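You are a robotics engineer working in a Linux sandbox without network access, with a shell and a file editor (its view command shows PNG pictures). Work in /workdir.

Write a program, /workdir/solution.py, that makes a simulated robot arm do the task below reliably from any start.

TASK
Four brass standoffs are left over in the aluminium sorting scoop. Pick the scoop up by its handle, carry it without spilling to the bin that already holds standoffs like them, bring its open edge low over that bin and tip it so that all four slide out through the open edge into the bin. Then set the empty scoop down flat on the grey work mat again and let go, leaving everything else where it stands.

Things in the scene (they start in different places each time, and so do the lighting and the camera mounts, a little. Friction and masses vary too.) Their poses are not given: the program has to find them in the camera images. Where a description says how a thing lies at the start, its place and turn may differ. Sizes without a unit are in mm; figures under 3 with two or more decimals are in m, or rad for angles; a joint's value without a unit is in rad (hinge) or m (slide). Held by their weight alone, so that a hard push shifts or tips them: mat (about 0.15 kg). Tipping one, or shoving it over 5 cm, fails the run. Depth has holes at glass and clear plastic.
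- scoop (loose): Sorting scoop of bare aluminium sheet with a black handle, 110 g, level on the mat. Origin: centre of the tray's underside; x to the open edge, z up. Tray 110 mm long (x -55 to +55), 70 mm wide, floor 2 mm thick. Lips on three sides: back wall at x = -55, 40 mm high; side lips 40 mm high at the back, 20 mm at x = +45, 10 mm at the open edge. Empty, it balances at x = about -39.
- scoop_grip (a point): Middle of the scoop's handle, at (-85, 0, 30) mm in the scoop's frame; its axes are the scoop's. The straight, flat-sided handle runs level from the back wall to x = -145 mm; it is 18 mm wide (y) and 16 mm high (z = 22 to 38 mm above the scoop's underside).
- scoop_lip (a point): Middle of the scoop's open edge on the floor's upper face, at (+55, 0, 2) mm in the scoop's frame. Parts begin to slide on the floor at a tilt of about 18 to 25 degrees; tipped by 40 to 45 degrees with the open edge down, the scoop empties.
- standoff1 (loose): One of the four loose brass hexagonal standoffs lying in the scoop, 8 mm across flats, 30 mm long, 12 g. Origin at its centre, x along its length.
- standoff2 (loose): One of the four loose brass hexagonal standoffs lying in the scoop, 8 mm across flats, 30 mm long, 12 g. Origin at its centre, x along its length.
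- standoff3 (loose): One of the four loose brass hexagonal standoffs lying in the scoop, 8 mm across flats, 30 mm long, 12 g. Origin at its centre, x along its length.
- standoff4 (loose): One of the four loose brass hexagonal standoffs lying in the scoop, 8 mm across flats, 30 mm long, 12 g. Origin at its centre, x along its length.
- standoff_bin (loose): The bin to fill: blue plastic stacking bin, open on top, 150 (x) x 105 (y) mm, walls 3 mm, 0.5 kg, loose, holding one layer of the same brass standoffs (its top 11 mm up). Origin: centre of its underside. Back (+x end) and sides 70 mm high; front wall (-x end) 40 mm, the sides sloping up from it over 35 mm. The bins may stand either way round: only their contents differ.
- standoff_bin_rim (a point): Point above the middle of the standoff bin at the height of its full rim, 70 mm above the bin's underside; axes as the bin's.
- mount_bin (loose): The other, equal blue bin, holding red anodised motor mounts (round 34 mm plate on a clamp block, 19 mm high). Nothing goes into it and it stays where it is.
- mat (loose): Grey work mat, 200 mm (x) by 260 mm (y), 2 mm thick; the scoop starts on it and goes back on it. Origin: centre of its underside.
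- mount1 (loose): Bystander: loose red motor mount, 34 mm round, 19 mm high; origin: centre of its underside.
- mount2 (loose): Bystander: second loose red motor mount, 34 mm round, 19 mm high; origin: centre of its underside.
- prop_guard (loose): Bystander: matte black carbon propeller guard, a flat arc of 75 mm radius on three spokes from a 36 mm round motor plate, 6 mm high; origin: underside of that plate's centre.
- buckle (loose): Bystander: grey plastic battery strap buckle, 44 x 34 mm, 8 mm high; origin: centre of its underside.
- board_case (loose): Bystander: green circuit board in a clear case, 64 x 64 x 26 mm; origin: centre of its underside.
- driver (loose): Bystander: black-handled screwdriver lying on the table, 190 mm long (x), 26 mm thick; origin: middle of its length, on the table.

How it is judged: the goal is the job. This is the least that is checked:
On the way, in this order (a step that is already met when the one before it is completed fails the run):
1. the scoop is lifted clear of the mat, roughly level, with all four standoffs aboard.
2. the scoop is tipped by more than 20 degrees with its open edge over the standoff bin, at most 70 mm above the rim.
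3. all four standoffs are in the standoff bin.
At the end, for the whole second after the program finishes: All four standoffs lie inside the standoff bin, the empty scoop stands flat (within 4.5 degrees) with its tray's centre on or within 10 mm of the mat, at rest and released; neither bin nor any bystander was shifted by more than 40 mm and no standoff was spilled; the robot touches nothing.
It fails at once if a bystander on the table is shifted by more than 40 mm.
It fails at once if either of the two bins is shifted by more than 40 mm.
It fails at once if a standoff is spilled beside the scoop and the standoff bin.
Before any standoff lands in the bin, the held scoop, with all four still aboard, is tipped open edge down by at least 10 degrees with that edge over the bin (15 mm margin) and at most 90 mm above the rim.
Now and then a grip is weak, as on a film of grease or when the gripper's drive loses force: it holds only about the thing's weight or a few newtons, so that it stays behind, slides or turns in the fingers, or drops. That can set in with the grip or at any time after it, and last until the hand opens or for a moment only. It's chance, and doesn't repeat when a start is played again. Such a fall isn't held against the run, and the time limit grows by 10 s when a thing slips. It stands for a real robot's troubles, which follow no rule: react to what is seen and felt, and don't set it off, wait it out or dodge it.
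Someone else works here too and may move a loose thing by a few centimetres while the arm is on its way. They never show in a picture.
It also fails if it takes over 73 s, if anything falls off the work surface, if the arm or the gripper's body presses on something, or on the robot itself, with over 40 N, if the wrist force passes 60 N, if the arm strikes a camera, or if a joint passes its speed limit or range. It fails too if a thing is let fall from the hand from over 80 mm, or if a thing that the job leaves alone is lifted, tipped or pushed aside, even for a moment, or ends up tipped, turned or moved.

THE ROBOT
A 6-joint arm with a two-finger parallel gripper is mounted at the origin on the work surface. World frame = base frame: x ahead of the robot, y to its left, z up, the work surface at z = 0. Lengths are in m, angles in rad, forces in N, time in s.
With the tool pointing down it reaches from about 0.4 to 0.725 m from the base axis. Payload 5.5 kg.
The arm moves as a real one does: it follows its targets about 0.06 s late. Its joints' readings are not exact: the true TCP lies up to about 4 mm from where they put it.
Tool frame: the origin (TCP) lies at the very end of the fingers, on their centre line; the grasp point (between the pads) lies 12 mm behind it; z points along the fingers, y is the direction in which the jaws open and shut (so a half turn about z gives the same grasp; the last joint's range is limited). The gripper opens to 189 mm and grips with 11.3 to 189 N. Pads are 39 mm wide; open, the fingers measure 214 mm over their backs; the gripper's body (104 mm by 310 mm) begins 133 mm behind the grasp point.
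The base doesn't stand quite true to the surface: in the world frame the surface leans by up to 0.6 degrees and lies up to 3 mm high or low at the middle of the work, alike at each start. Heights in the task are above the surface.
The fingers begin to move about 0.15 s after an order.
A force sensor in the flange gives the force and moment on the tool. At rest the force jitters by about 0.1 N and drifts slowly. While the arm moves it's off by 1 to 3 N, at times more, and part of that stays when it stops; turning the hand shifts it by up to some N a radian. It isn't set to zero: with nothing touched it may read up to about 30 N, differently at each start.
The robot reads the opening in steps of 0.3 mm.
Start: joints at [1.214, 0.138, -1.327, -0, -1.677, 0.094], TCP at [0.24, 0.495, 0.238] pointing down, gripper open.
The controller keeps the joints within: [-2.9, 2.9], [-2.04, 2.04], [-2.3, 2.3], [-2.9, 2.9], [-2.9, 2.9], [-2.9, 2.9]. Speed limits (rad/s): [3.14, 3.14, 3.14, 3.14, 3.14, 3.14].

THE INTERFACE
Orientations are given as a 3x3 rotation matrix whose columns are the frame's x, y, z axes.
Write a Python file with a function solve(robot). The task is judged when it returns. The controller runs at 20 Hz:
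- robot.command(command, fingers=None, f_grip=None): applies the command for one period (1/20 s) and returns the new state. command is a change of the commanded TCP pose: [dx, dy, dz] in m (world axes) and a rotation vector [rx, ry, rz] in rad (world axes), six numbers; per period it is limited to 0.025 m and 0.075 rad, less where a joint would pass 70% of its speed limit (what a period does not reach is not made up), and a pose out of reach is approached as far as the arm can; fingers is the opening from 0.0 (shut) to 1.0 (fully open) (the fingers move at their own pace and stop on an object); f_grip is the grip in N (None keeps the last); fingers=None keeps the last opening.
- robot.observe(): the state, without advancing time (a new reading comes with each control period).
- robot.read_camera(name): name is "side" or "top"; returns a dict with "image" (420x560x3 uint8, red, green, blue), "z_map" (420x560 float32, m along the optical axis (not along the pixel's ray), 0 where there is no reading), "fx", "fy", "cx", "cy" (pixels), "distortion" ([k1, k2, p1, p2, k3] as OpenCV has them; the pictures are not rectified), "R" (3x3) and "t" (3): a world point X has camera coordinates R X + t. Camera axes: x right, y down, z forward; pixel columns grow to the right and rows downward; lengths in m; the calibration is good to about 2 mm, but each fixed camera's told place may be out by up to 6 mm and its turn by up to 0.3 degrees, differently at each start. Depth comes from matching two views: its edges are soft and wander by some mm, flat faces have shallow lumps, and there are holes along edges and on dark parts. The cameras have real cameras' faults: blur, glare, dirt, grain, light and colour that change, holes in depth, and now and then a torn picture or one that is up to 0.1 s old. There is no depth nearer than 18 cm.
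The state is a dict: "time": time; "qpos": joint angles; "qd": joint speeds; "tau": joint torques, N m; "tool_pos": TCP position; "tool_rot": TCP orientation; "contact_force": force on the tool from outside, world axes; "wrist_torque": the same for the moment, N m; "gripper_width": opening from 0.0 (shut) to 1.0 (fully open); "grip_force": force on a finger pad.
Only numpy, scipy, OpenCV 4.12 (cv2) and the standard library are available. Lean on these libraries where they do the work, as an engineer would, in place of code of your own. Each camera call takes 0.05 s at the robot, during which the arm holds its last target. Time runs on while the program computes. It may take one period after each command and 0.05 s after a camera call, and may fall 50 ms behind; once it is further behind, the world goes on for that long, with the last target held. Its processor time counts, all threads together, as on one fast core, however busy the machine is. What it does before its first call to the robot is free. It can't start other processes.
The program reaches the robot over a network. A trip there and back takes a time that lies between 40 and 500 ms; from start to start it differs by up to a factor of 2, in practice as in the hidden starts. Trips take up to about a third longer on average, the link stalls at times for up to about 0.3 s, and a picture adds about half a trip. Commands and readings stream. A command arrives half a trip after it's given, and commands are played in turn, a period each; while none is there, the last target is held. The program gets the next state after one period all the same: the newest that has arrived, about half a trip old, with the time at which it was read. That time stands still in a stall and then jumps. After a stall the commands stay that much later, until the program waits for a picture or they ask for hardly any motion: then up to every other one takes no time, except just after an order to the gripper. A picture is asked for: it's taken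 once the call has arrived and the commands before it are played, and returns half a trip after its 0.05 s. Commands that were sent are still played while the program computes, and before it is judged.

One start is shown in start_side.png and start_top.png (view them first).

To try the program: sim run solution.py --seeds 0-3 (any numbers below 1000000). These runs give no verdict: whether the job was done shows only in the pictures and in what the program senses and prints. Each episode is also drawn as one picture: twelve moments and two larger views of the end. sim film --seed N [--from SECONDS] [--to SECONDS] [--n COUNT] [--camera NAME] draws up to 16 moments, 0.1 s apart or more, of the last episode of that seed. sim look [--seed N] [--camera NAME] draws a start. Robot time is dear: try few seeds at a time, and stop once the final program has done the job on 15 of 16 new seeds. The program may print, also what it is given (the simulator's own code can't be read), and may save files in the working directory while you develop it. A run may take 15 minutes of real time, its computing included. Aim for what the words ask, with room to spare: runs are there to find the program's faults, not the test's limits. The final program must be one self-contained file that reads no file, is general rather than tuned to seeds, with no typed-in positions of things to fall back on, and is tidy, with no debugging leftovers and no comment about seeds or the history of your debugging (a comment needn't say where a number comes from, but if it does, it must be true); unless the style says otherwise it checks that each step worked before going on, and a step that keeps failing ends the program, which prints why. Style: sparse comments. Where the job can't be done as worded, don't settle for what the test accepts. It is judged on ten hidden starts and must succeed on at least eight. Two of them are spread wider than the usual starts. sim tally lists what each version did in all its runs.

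View /workdir/start_side.png

View /workdir/start_top.png

```bash
cd /workdir; ls -la; sim --help; sim run --help; sim film --help; sim look --help; nproc; python3 -c "import cv2,scipy,numpy;print(cv2.__version__,scipy.__version__,numpy.__version__)"; python3 -c "import matplotlib"
```

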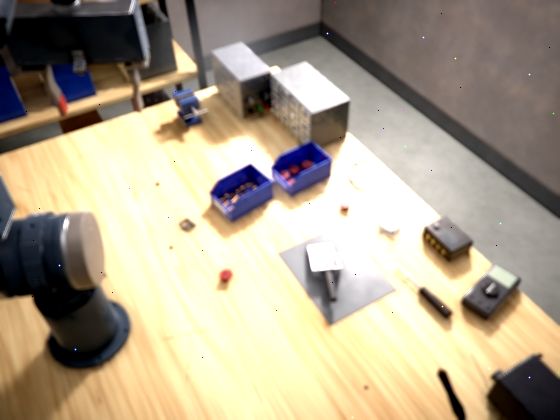

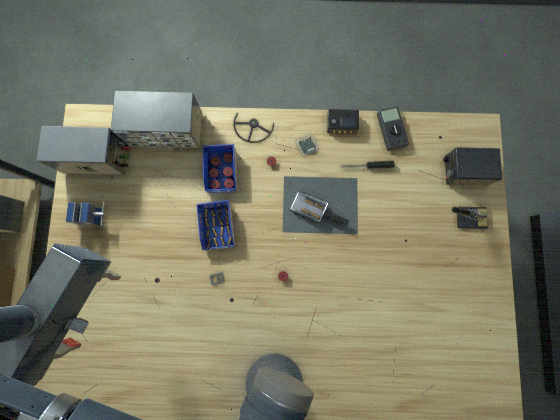

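```text
total 680
drwxr-xr-x  3 agent agent   4096 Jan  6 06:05 .
drwxr-xr-x 23 root  root    4096 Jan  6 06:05 ..
drwxr-xr-x  2 agent agent   4096 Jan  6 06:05 pics
-rw-r--r--  1 agent agent 257705 Jan  1  1970 start_side.png
-rw-r--r--  1 agent agent 425727 Jan  1  1970 start_top.png
usage: sim [-h] {run,look,film,tally} ...

positional arguments:
  {run,look,film,tally}

options:
  -h, --help            show this help message and exit
usage: sim run [-h] [--seeds SEEDS] [--film] program

positional arguments:
  program

options:
  -h, --help     show this help message and exit
  --seeds SEEDS
  --film
usage: sim film [-h] [--seed SEED] [--from START] [--to STOP] [--n N]
                [--camera CAMERA]

options:
  -h, --help       show this help message and exit
  --seed SEED
  --from START
  --to STOP
  --n N
  --camera CAMERA
usage: sim look [-h] [--seed SEED] [--camera CAMERA]

options:
  -h, --help       show this help message and exit
  --seed SEED
  --camera CAMERA
4
4.12.0 1.16.1 2.3.5
Traceback (most recent call last):
  File "<string>", line 1, in <module>
    import matplotlib
ModuleNotFoundError: No module named 'matplotlib'
```

```bash
cd /workdir; mkdir -p data; cat > cap.py <<'E'
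import pickle, time, numpy as np, os
def solve(robot):
    s=robot.observe(); print(s)
    out=[]
    for i in range(4):
        for n in ('top','side'):
            c=robot.read_camera(n); c['name']=n; out.append(c)
            print(n, robot.observe()['time'])
    for c in out[:2]: print({k:v for k,v in c.items() if k not in('image','z_map')})
    k=len(os.listdir('/workdir/data'))
    pickle.dump((s,out),open('/workdir/data/c%d_%d.pkl'%(k,os.getpid()),'wb'))
E
time sim run cap.py --seeds 0-1; ls data pics
```

```text
seed 0: ran (2.51 s)
  peaks (forces smoothed over 0.04 s; joint_speed as a share of its limit): {'wrist_N': 0.05, 'joint_speed': 0.0}
  printed:
    {'time': 0.0, 'qpos': array([ 1.21359301e+00,  1.37972460e-01, -1.32779484e+00,  1.14487469e-04,
           -1.67670346e+00,  9.35798068e-02]), 'qd': array([ 6.22698951e-04, -2.51065185e-04, -1.48102379e-03, -6.15674831e-04,
           -7.93425364e-04, -1.27808874e-05]), 'tau': array([-5.61035826e-02, -6.98878201e+01,  4.98101606e+01, -2.64183844e+00,
            6.65943526e-02,  8.47880081e-03]), 'tool_pos': array([0.23949126, 0.4949113 , 0.23804298]), 'tool_rot': array([[ 4.35659528e-01,  9.00111440e-01, -4.13695559e-04],
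           [ 9.00111100e-01, -4.35659723e-01, -7.82874724e-04],
           [-8.84904988e-04, -3.13051319e-05, -9.99999608e-01]]), 'contact_force': array([  4.24495131,   7.82615436, -13.08758862]), 'wrist_torque': array([ 0.1816633 , -0.23882022, -0.08244344]), 'grip_force': 0.0, 'gripper_width': 1.000631098854476}
    top 0.1167
    side 0.2583
    top 0.4417
    side 0.5917
    top 0.7167
    side 0.875
    top 1.0333
    side 1.1833
    {'fx': 374.346875, 'fy': 374.346875, 'cx': 278.54625000000004, 'cy': 209.7975, 'distortion': array([0., 0., 0., 0., 0.]), 'R': array([[-0.00727904, -0.99996168,  0.00486282],
           [-0.98104068,  0.00619933, -0.19370276],
           [ 0.19366519, -0.0061806 , -0.98104821]]), 't': array([-0.01327236,  0.57347861,  1.17302807]), 'name': 'top'}
    {'fx': 525.7875, 'fy': 525.7875, 'cx': 290.08750000000003, 'cy': 220.17499999999998, 'distortion': array([0.0297, 0.    , 0.    , 0.    , 0.    ]), 'R': array([[ 0.8699359 , -0.4931419 ,  0.00475313],
           [-0.36013786, -0.64183312, -0.67701622],
           [ 0.33691578,  0.58724894, -0.73595274]]), 't': array([-0.50393431,  0.24396574,  1.24442999]), 'name': 'side'}
seed 1: ran (2.33 s)
  peaks (forces smoothed over 0.04 s; joint_speed as a share of its limit): {'wrist_N': 0.05, 'joint_speed': 0.0}
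  printed:
    {'time': 0.0, 'qpos': array([ 1.21360240e+00,  1.37981062e-01, -1.32780793e+00,  1.05144311e-04,
           -1.67670081e+00,  9.36046344e-02]), 'qd': array([-0.00017832,  0.0003136 , -0.00131018, -0.00018179,  0.00143557,
            0.00099793]), 'tau': array([-5.15036424e-02, -6.99156360e+01,  4.98206593e+01, -2.63868827e+00,
            9.00346242e-02,  1.97473963e-02]), 'tool_pos': array([0.23948908, 0.49490748, 0.23803237]), 'tool_rot': array([[ 4.35674310e-01,  9.00104286e-01, -4.11641378e-04],
           [ 9.00103927e-01, -4.35674504e-01, -8.03966009e-04],
           [-9.02994904e-04, -2.02526845e-05, -9.99999592e-01]]), 'contact_force': array([ 1.07354329, -7.69807057, -3.38121078]), 'wrist_torque': array([-0.06687013,  0.04186772, -0.09501378]), 'grip_force': 0.0, 'gripper_width': 1.000631098854476}
    top 0.1
    side 0.2167
    top 0.3583
    side 0.4833
    top 0.6167
    side 0.7417
    top 0.8667
    side 1.0
    {'fx': 374.346875, 'fy': 374.346875, 'cx': 278.54625000000004, 'cy': 209.7975, 'distortion': array([0., 0., 0., 0., 0.]), 'R': array([[-0.04018853, -0.99917487, -0.0058696 ],
           [-0.97873466,  0.04054764, -0.20108298],
           [ 0.20115506, -0.00233645, -0.97955663]]), 't': array([0.02137165, 0.56906144, 1.19283848]), 'name': 'top'}
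    {'fx': 525.7875, 'fy': 525.7875, 'cx': 290.08750000000003, 'cy': 220.17499999999998, 'distortion': array([0.0297, 0.    , 0.    , 0.    , 0.    ]), 'R': array([[ 0.85626151, -0.51620037, -0.01879913],
           [-0.39414727, -0.62941358, -0.66969133],
           [ 0.33386249,  0.58084053, -0.74240159]]), 't': array([-0.48788872,  0.26840084,  1.24892302]), 'name': 'side'}
2 run
data:
c0_877.pkl
c1_876.pkl

pics:

real	0m18.475s
user	0m0.059s
sys	0m0.020s
```

```bash
cd /workdir; sim run cap.py --seeds 2-9 | grep -E "seed|side [0-9]" | awk '/seed/{print} !/seed/{a=$0} ' ; ls data pics; find . -newer cap.py -type f | head -30; sim look --seed 3; sim tally
```

```text
seed 2: ran (2.54 s)
seed 3: ran (2.38 s)
seed 4: ran (2.25 s)
seed 5: ran (2.67 s)
seed 6: ran (2.53 s)
seed 7: ran (2.23 s)
seed 8: ran (2.43 s)
seed 9: ran (2.24 s)
data:
c0_877.pkl
c1_876.pkl
c2_1830.pkl
c3_1825.pkl
c4_1827.pkl
c5_1828.pkl
c6_3477.pkl
c7_3474.pkl
c8_3483.pkl
c9_3480.pkl

pics:
./data/c9_3480.pkl
./data/c2_1830.pkl
./data/c4_1827.pkl
./data/c6_3477.pkl
./data/c1_876.pkl
./data/c8_3483.pkl
./data/c5_1828.pkl
./data/c0_877.pkl
./data/c3_1825.pkl
./data/c7_3474.pkl
picture: /workdir/pics/look_1.png
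version 1, cap.py: 10 runs, on seeds 0-9; peak wrist force 0 N, highest fall 0 mm, largest shift of a thing to be left alone 0 mm
The program as it stands hasn't run.
```

```bash
cd /workdir; cat > v1.py <<'E'
import pickle,glob,cv2,numpy as np
fs=sorted(glob.glob('data/c*.pkl'))
T=[];S=[]
for f in fs:
    s,o=pickle.load(open(f,'rb'))
    T.append(o[0]['image'][80:320,130:430]); S.append(o[1]['image'][110:350,160:460])
def tile(L,n):
    return np.vstack([np.hstack(L[i:i+n]) for i in range(0,len(L)-n+1,n)])
cv2.imwrite('pics/t.png',cv2.resize(tile(T,3),None,fx=2,fy=2,interpolation=cv2.INTER_CUBIC)[...,::-1])
cv2.imwrite('pics/s.png',cv2.resize(tile(S,3),None,fx=2,fy=2,interpolation=cv2.INTER_CUBIC)[...,::-1])
E
python3 v1.py
```

View /workdir/pics/t.png

View /workdir/pics/s.png

View /workdir/pics/look_1.png

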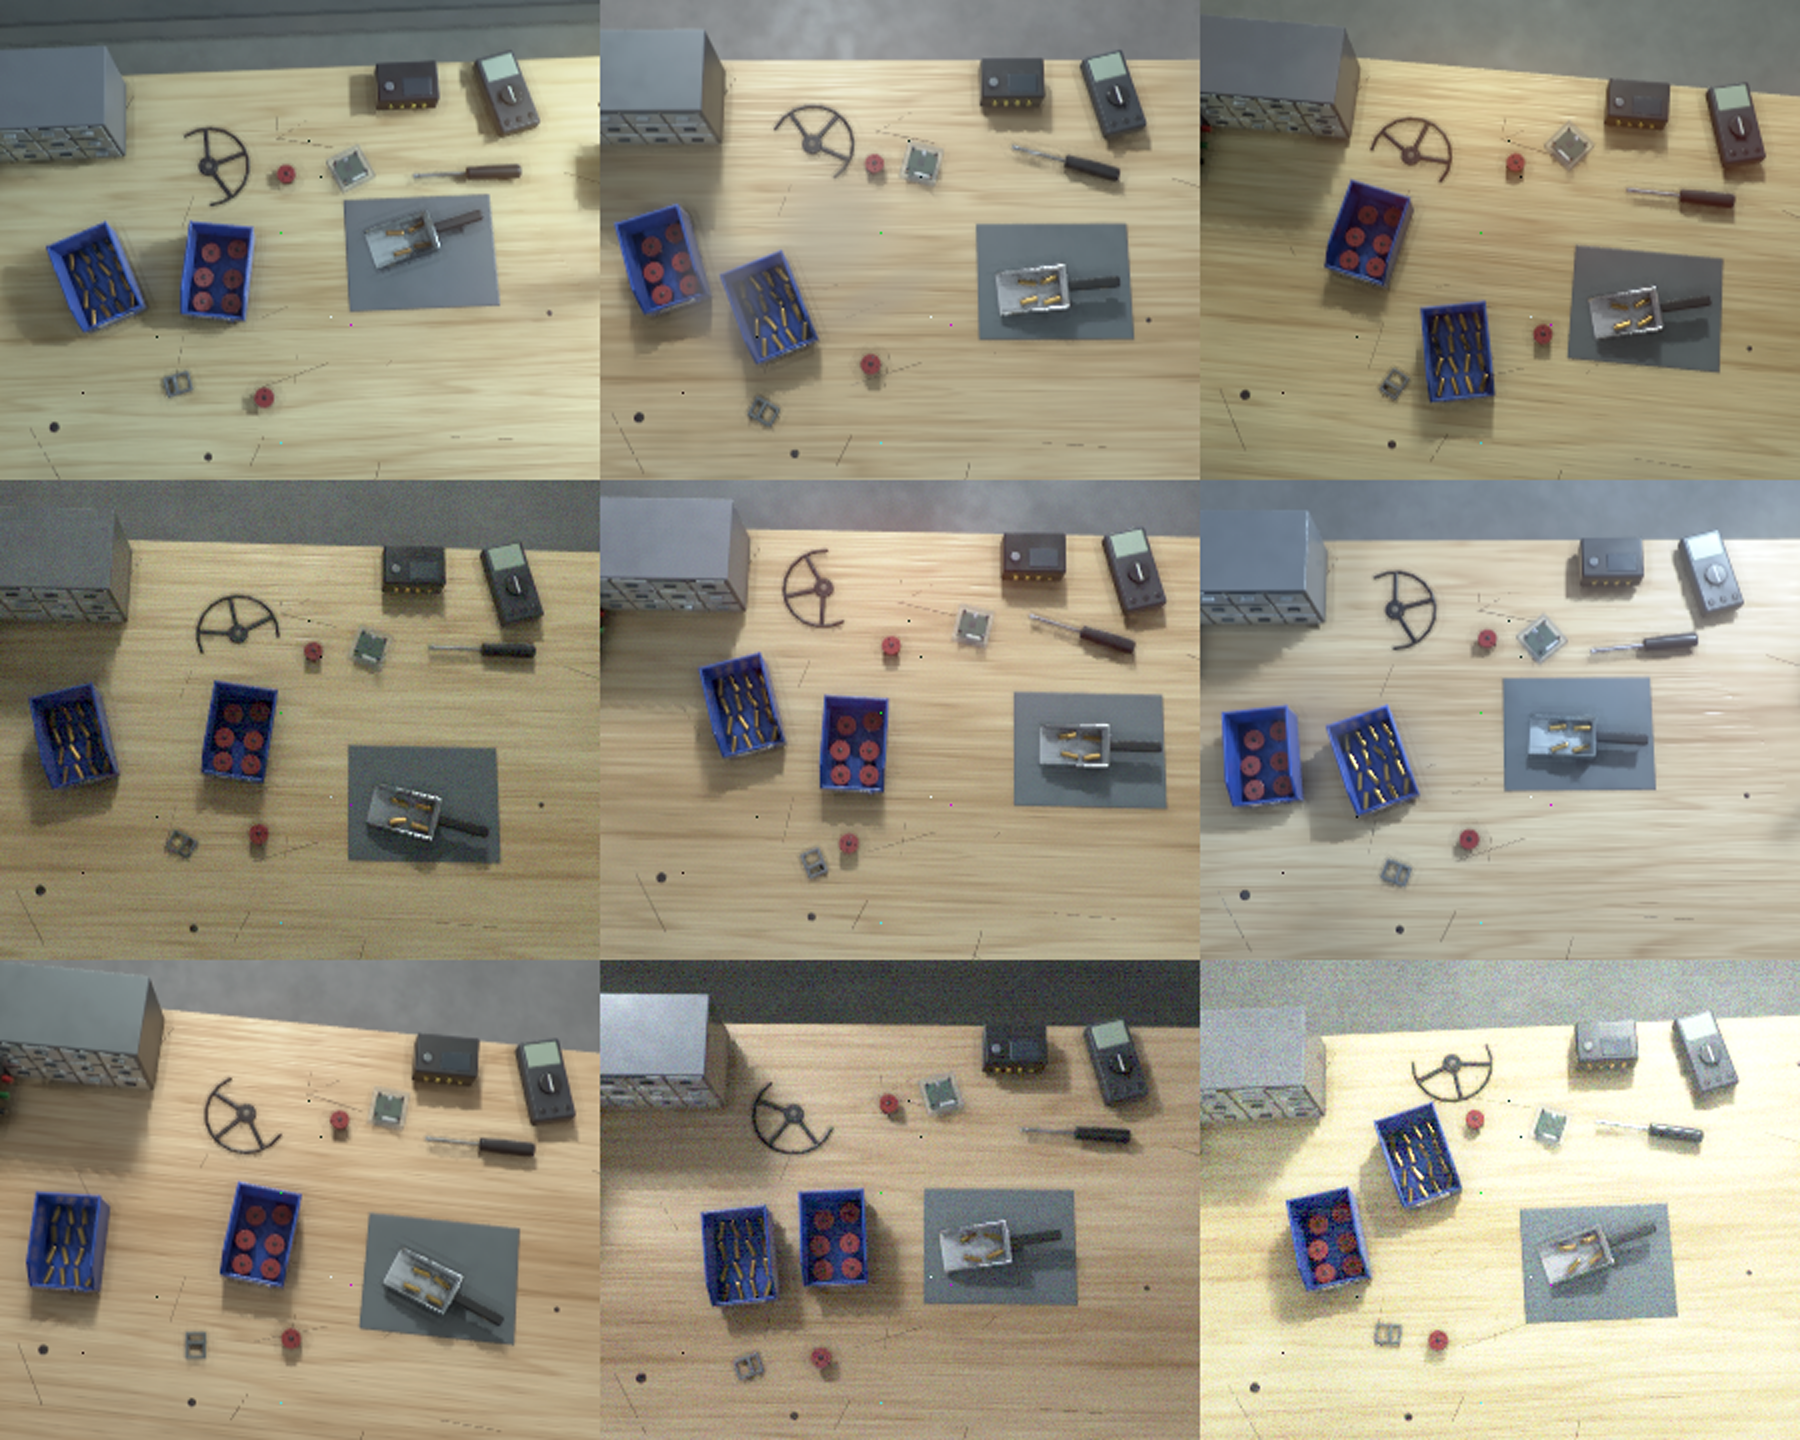

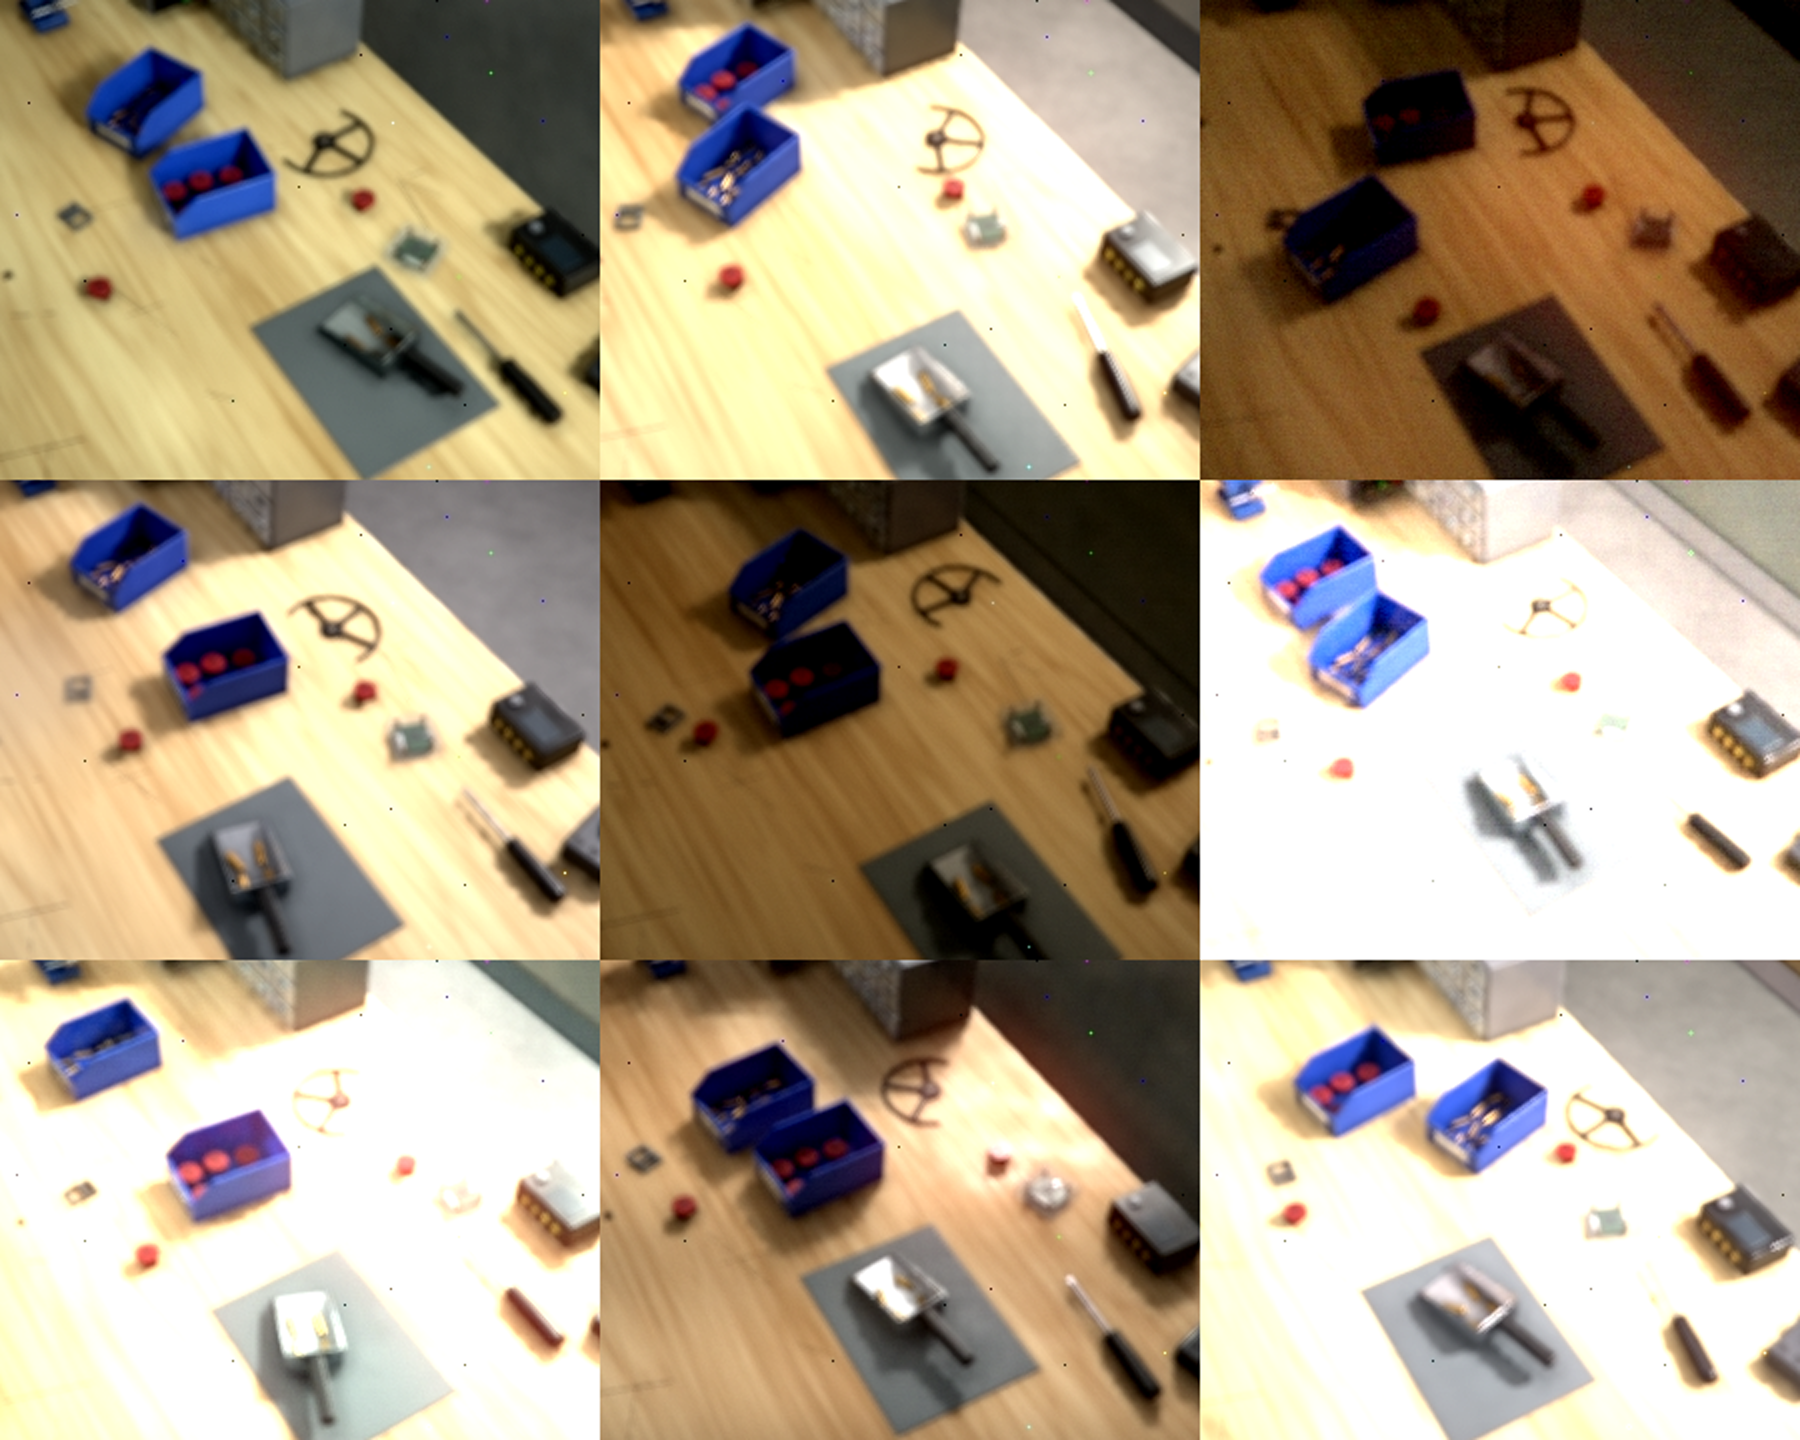

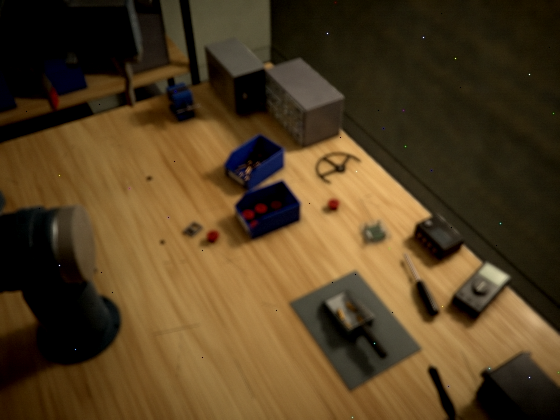

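```bash
cd /workdir; cat > v2.py <<'E'
import pickle,glob,cv2,numpy as np
fs=sorted(glob.glob('data/c*.pkl'))
def cloud(c,z=None):
    z=c['z_map'] if z is None else z
    K=np.array([[c['fx'],0,c['cx']],[0,c['fy'],c['cy']],[0,0,1]])
    v,u=np.mgrid[:420,:560]
    n=cv2.undistortPoints(np.stack([u,v],-1).reshape(-1,1,2).astype(np.float32),K,c['distortion']).reshape(420,560,2)
    P=np.dstack([n*z[...,None],z]); return (P-c['t'])@c['R']
rows=[]
for f in fs[:4]:
    s,o=pickle.load(open(f,'rb'))
    r=[]
    for c,sl in((o[0],np.s_[130:290,130:410]),(o[1],np.s_[150:350,160:420])):
        P=cloud(c); print(c['name'],-c['R'].T@c['t'])
        ok=(c['z_map']>0)&(abs(P[...,2])<.012)&(P[...,0]>.3)&(P[...,0]<.85)&(abs(P[...,1])<.45)
        A=np.c_[P[ok][:,:2]-[.55,0],np.ones(ok.sum())]; w=np.linalg.lstsq(A,P[ok][:,2],rcond=None)[0]; print(w,np.std(A@w-P[ok][:,2]))
        h=cv2.applyColorMap(np.clip((P[...,2]+.01)/.09*255,0,255).astype(np.uint8),cv2.COLORMAP_TURBO); h[c['z_map']==0]=0
        h=h[sl]; r.append(cv2.resize(h,(int(h.shape[1]*480/h.shape[0]),480),interpolation=cv2.INTER_NEAREST))
    rows.append(np.hstack(r))
    print('temporal',np.median(abs(o[0]['z_map']-o[2]['z_map'])),np.median(abs(o[1]['z_map']-o[3]['z_map'])))
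cv2.imwrite('pics/d.png',np.vstack(rows))
E
python3 v2.py
```

View /workdir/pics/d.png

```text
top [3.17873554e-01 1.06692680e-03 1.28300685e+00]
[-0.00156189  0.00171194  0.0016755 ] 0.0038042213122879472
side [ 0.10658125 -0.80833831  1.09777627]
[-0.00466705 -0.00415607  0.00152612] 0.0038616524909029152
temporal 0.0039476156 0.0043923855
top [ 0.33533452 -0.00957702  1.26194602]
[-0.00130561 -0.00199194  0.00336847] 0.0036104861926347133
side [ 0.10698376 -0.82271602  1.08340569]
[-0.00419435 -0.000863   -0.00227561] 0.004165786379155961
temporal 0.003985822 0.0048276186
top [ 0.31893692 -0.01202442  1.28643785]
[-0.00273875 -0.00329532  0.00170412] 0.004005288591648427
side [ 0.12224562 -0.83543203  1.11237753]
[-0.00504015  0.00132772  0.00058462] 0.003929863261912068
temporal 0.004211724 0.0051558614
top [0.32931422 0.0180401  1.28823428]
[ 0.00153187 -0.0025073   0.00680589] 0.0030174988169878025
side [ 0.10290123 -0.80433331  1.11952738]
[ 0.00339007 -0.00191557  0.00189835] 0.003676835487173148
temporal 0.0041720867 0.004981309
```

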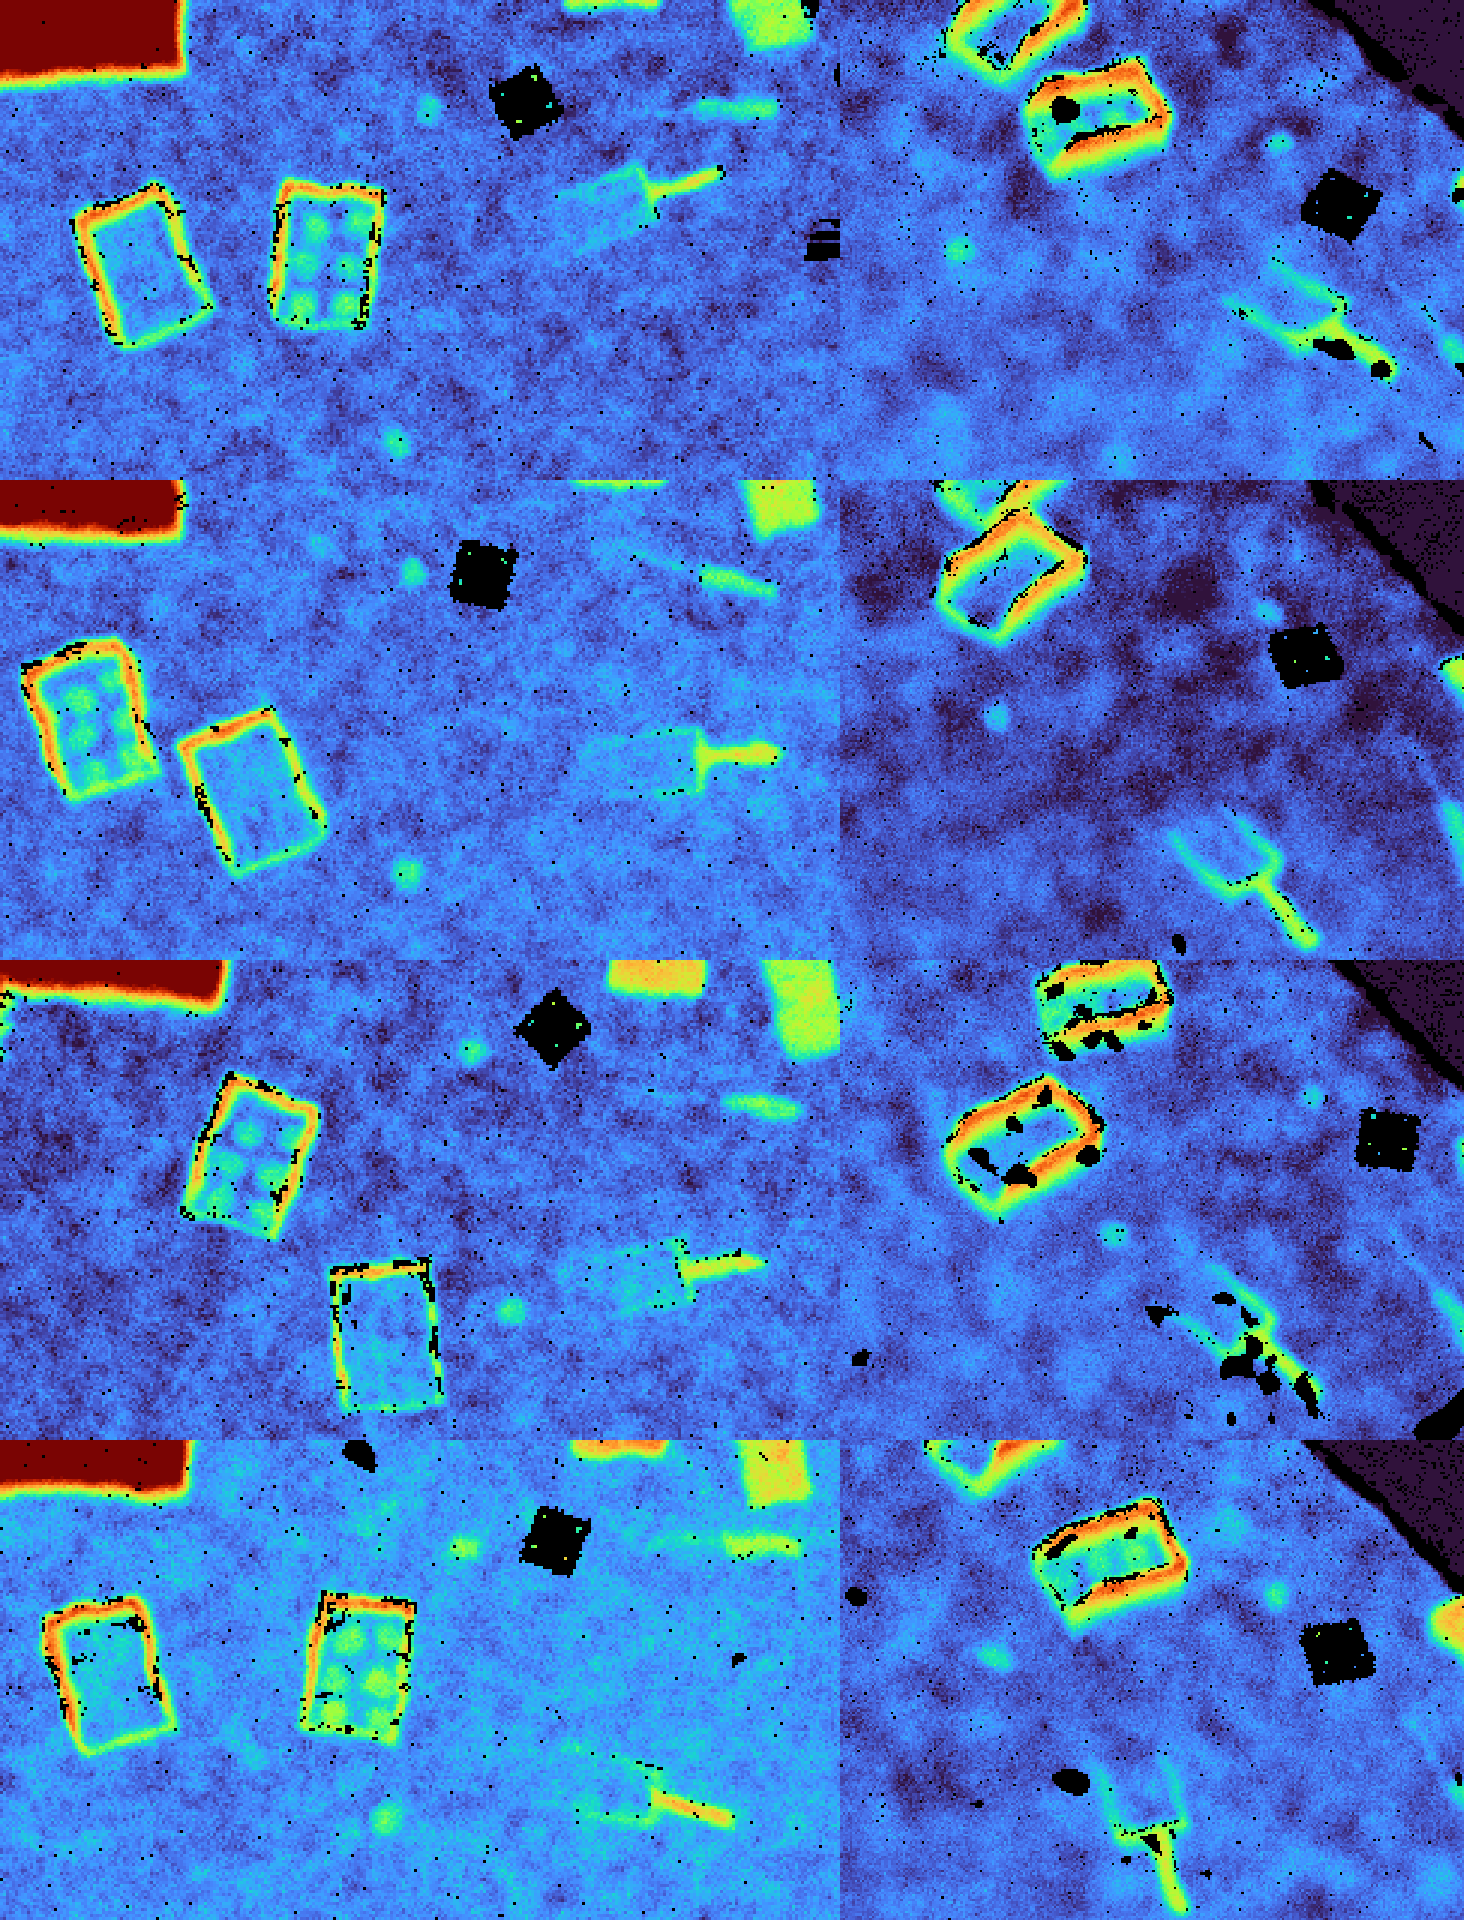

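```bash
cd /workdir; cat > kin.py <<'E'
import pickle, numpy as np
from scipy.spatial.transform import Rotation as Ro
def solve(robot):
    L=[];pics=[]
    def go(p,R,T,f=None):
        s=robot.observe(); dp=np.array(p)-s['tool_pos']; dr=Ro.from_matrix(R@s['tool_rot'].T).as_rotvec()
        t=np.linspace(0,1,int(T*20)+1); u=np.diff(t**3*(10-15*t+6*t*t))
        for d in u: L.append(robot.command(np.r_[dp*d,dr*d],fingers=f))
        for i in range(16): L.append(robot.command(np.zeros(6)))
        s=L[-1]; print(np.round(s['tool_pos']-p,4),np.round(Ro.from_matrix(R@s['tool_rot'].T).as_rotvec(),3),np.round(s['qpos'],2),np.round(s['contact_force'],2),np.round(s['wrist_torque'],3),s['gripper_width'])
        pics.append((s,[robot.read_camera(n) for n in('top','side')]))
    def Rt(yaw,tilt): return Ro.from_euler('ZY',[yaw,tilt],degrees=True).as_matrix()@np.diag([1,-1,-1])
    go([.55,-.2,.25],Rt(90,0),3,.35)
    go([.55,-.2,.12],Rt(90,-20),1.5)
    go([.55,.15,.2],Rt(90,0),2,.1)
    go([.55,.15,.22],Rt(90,45),2)
    go([.55,0,.25],Rt(20,20),2)
    go([.45,-.1,.25],Rt(-70,0),2.5)
    pickle.dump((L,pics),open('/workdir/data/kin.pk','wb'))
E
sim run kin.py --seeds 0
```

```text
seed 0: ran (20.97 s)
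  peaks (forces smoothed over 0.04 s; joint_speed as a share of its limit): {'wrist_N': 2.67, 'joint_speed': 0.45}
  printed:
    [ 0.     -0.0001  0.0004] [-0. -0. -0.] [-0.26  0.24 -1.18  0.   -1.72 -1.83] [  1.77   8.26 -13.54] [ 0.265 -0.179 -0.085] 0.3503075943996606
    [ 0.0002  0.0002 -0.0001] [-0.001  0.     0.   ] [-0.51  0.45 -1.21  0.31 -1.66 -2.08] [  1.57   7.74 -11.67] [-1.151 -0.156 -0.086] 0.3503075943996606
    [-0.0002 -0.0001 -0.    ] [ 0. -0.  0.] [ 0.36  0.19 -1.35  0.   -1.61 -1.21] [  1.4    7.62 -13.48] [ 0.232 -0.153 -0.089] 0.10058336868901145
    [0.0001 0.0001 0.0002] [-0.  0. -0.] [ 0.78  0.68 -1.02 -0.58 -1.99 -0.88] [  2.19   5.78 -17.3 ] [ 3.097 -0.219 -0.036] 0.10058336868901145
    [-0.0001  0.     -0.0002] [-0. -0. -0.] [ 0.15  0.61 -0.77 -0.08 -2.1  -0.23] [  7.1    5.59 -14.89] [ 0.523 -1.55  -0.108] 0.10058336868901145
    [-0. -0. -0.] [-0.  0.  0.] [-0.11 -0.1  -1.55  0.   -1.7   1.11] [  6.59  -1.79 -13.35] [-0.053 -0.099 -0.026] 0.10058336868901145
seed 0 drawn, picture: /workdir/pics/film_11_0.png
1 run
```

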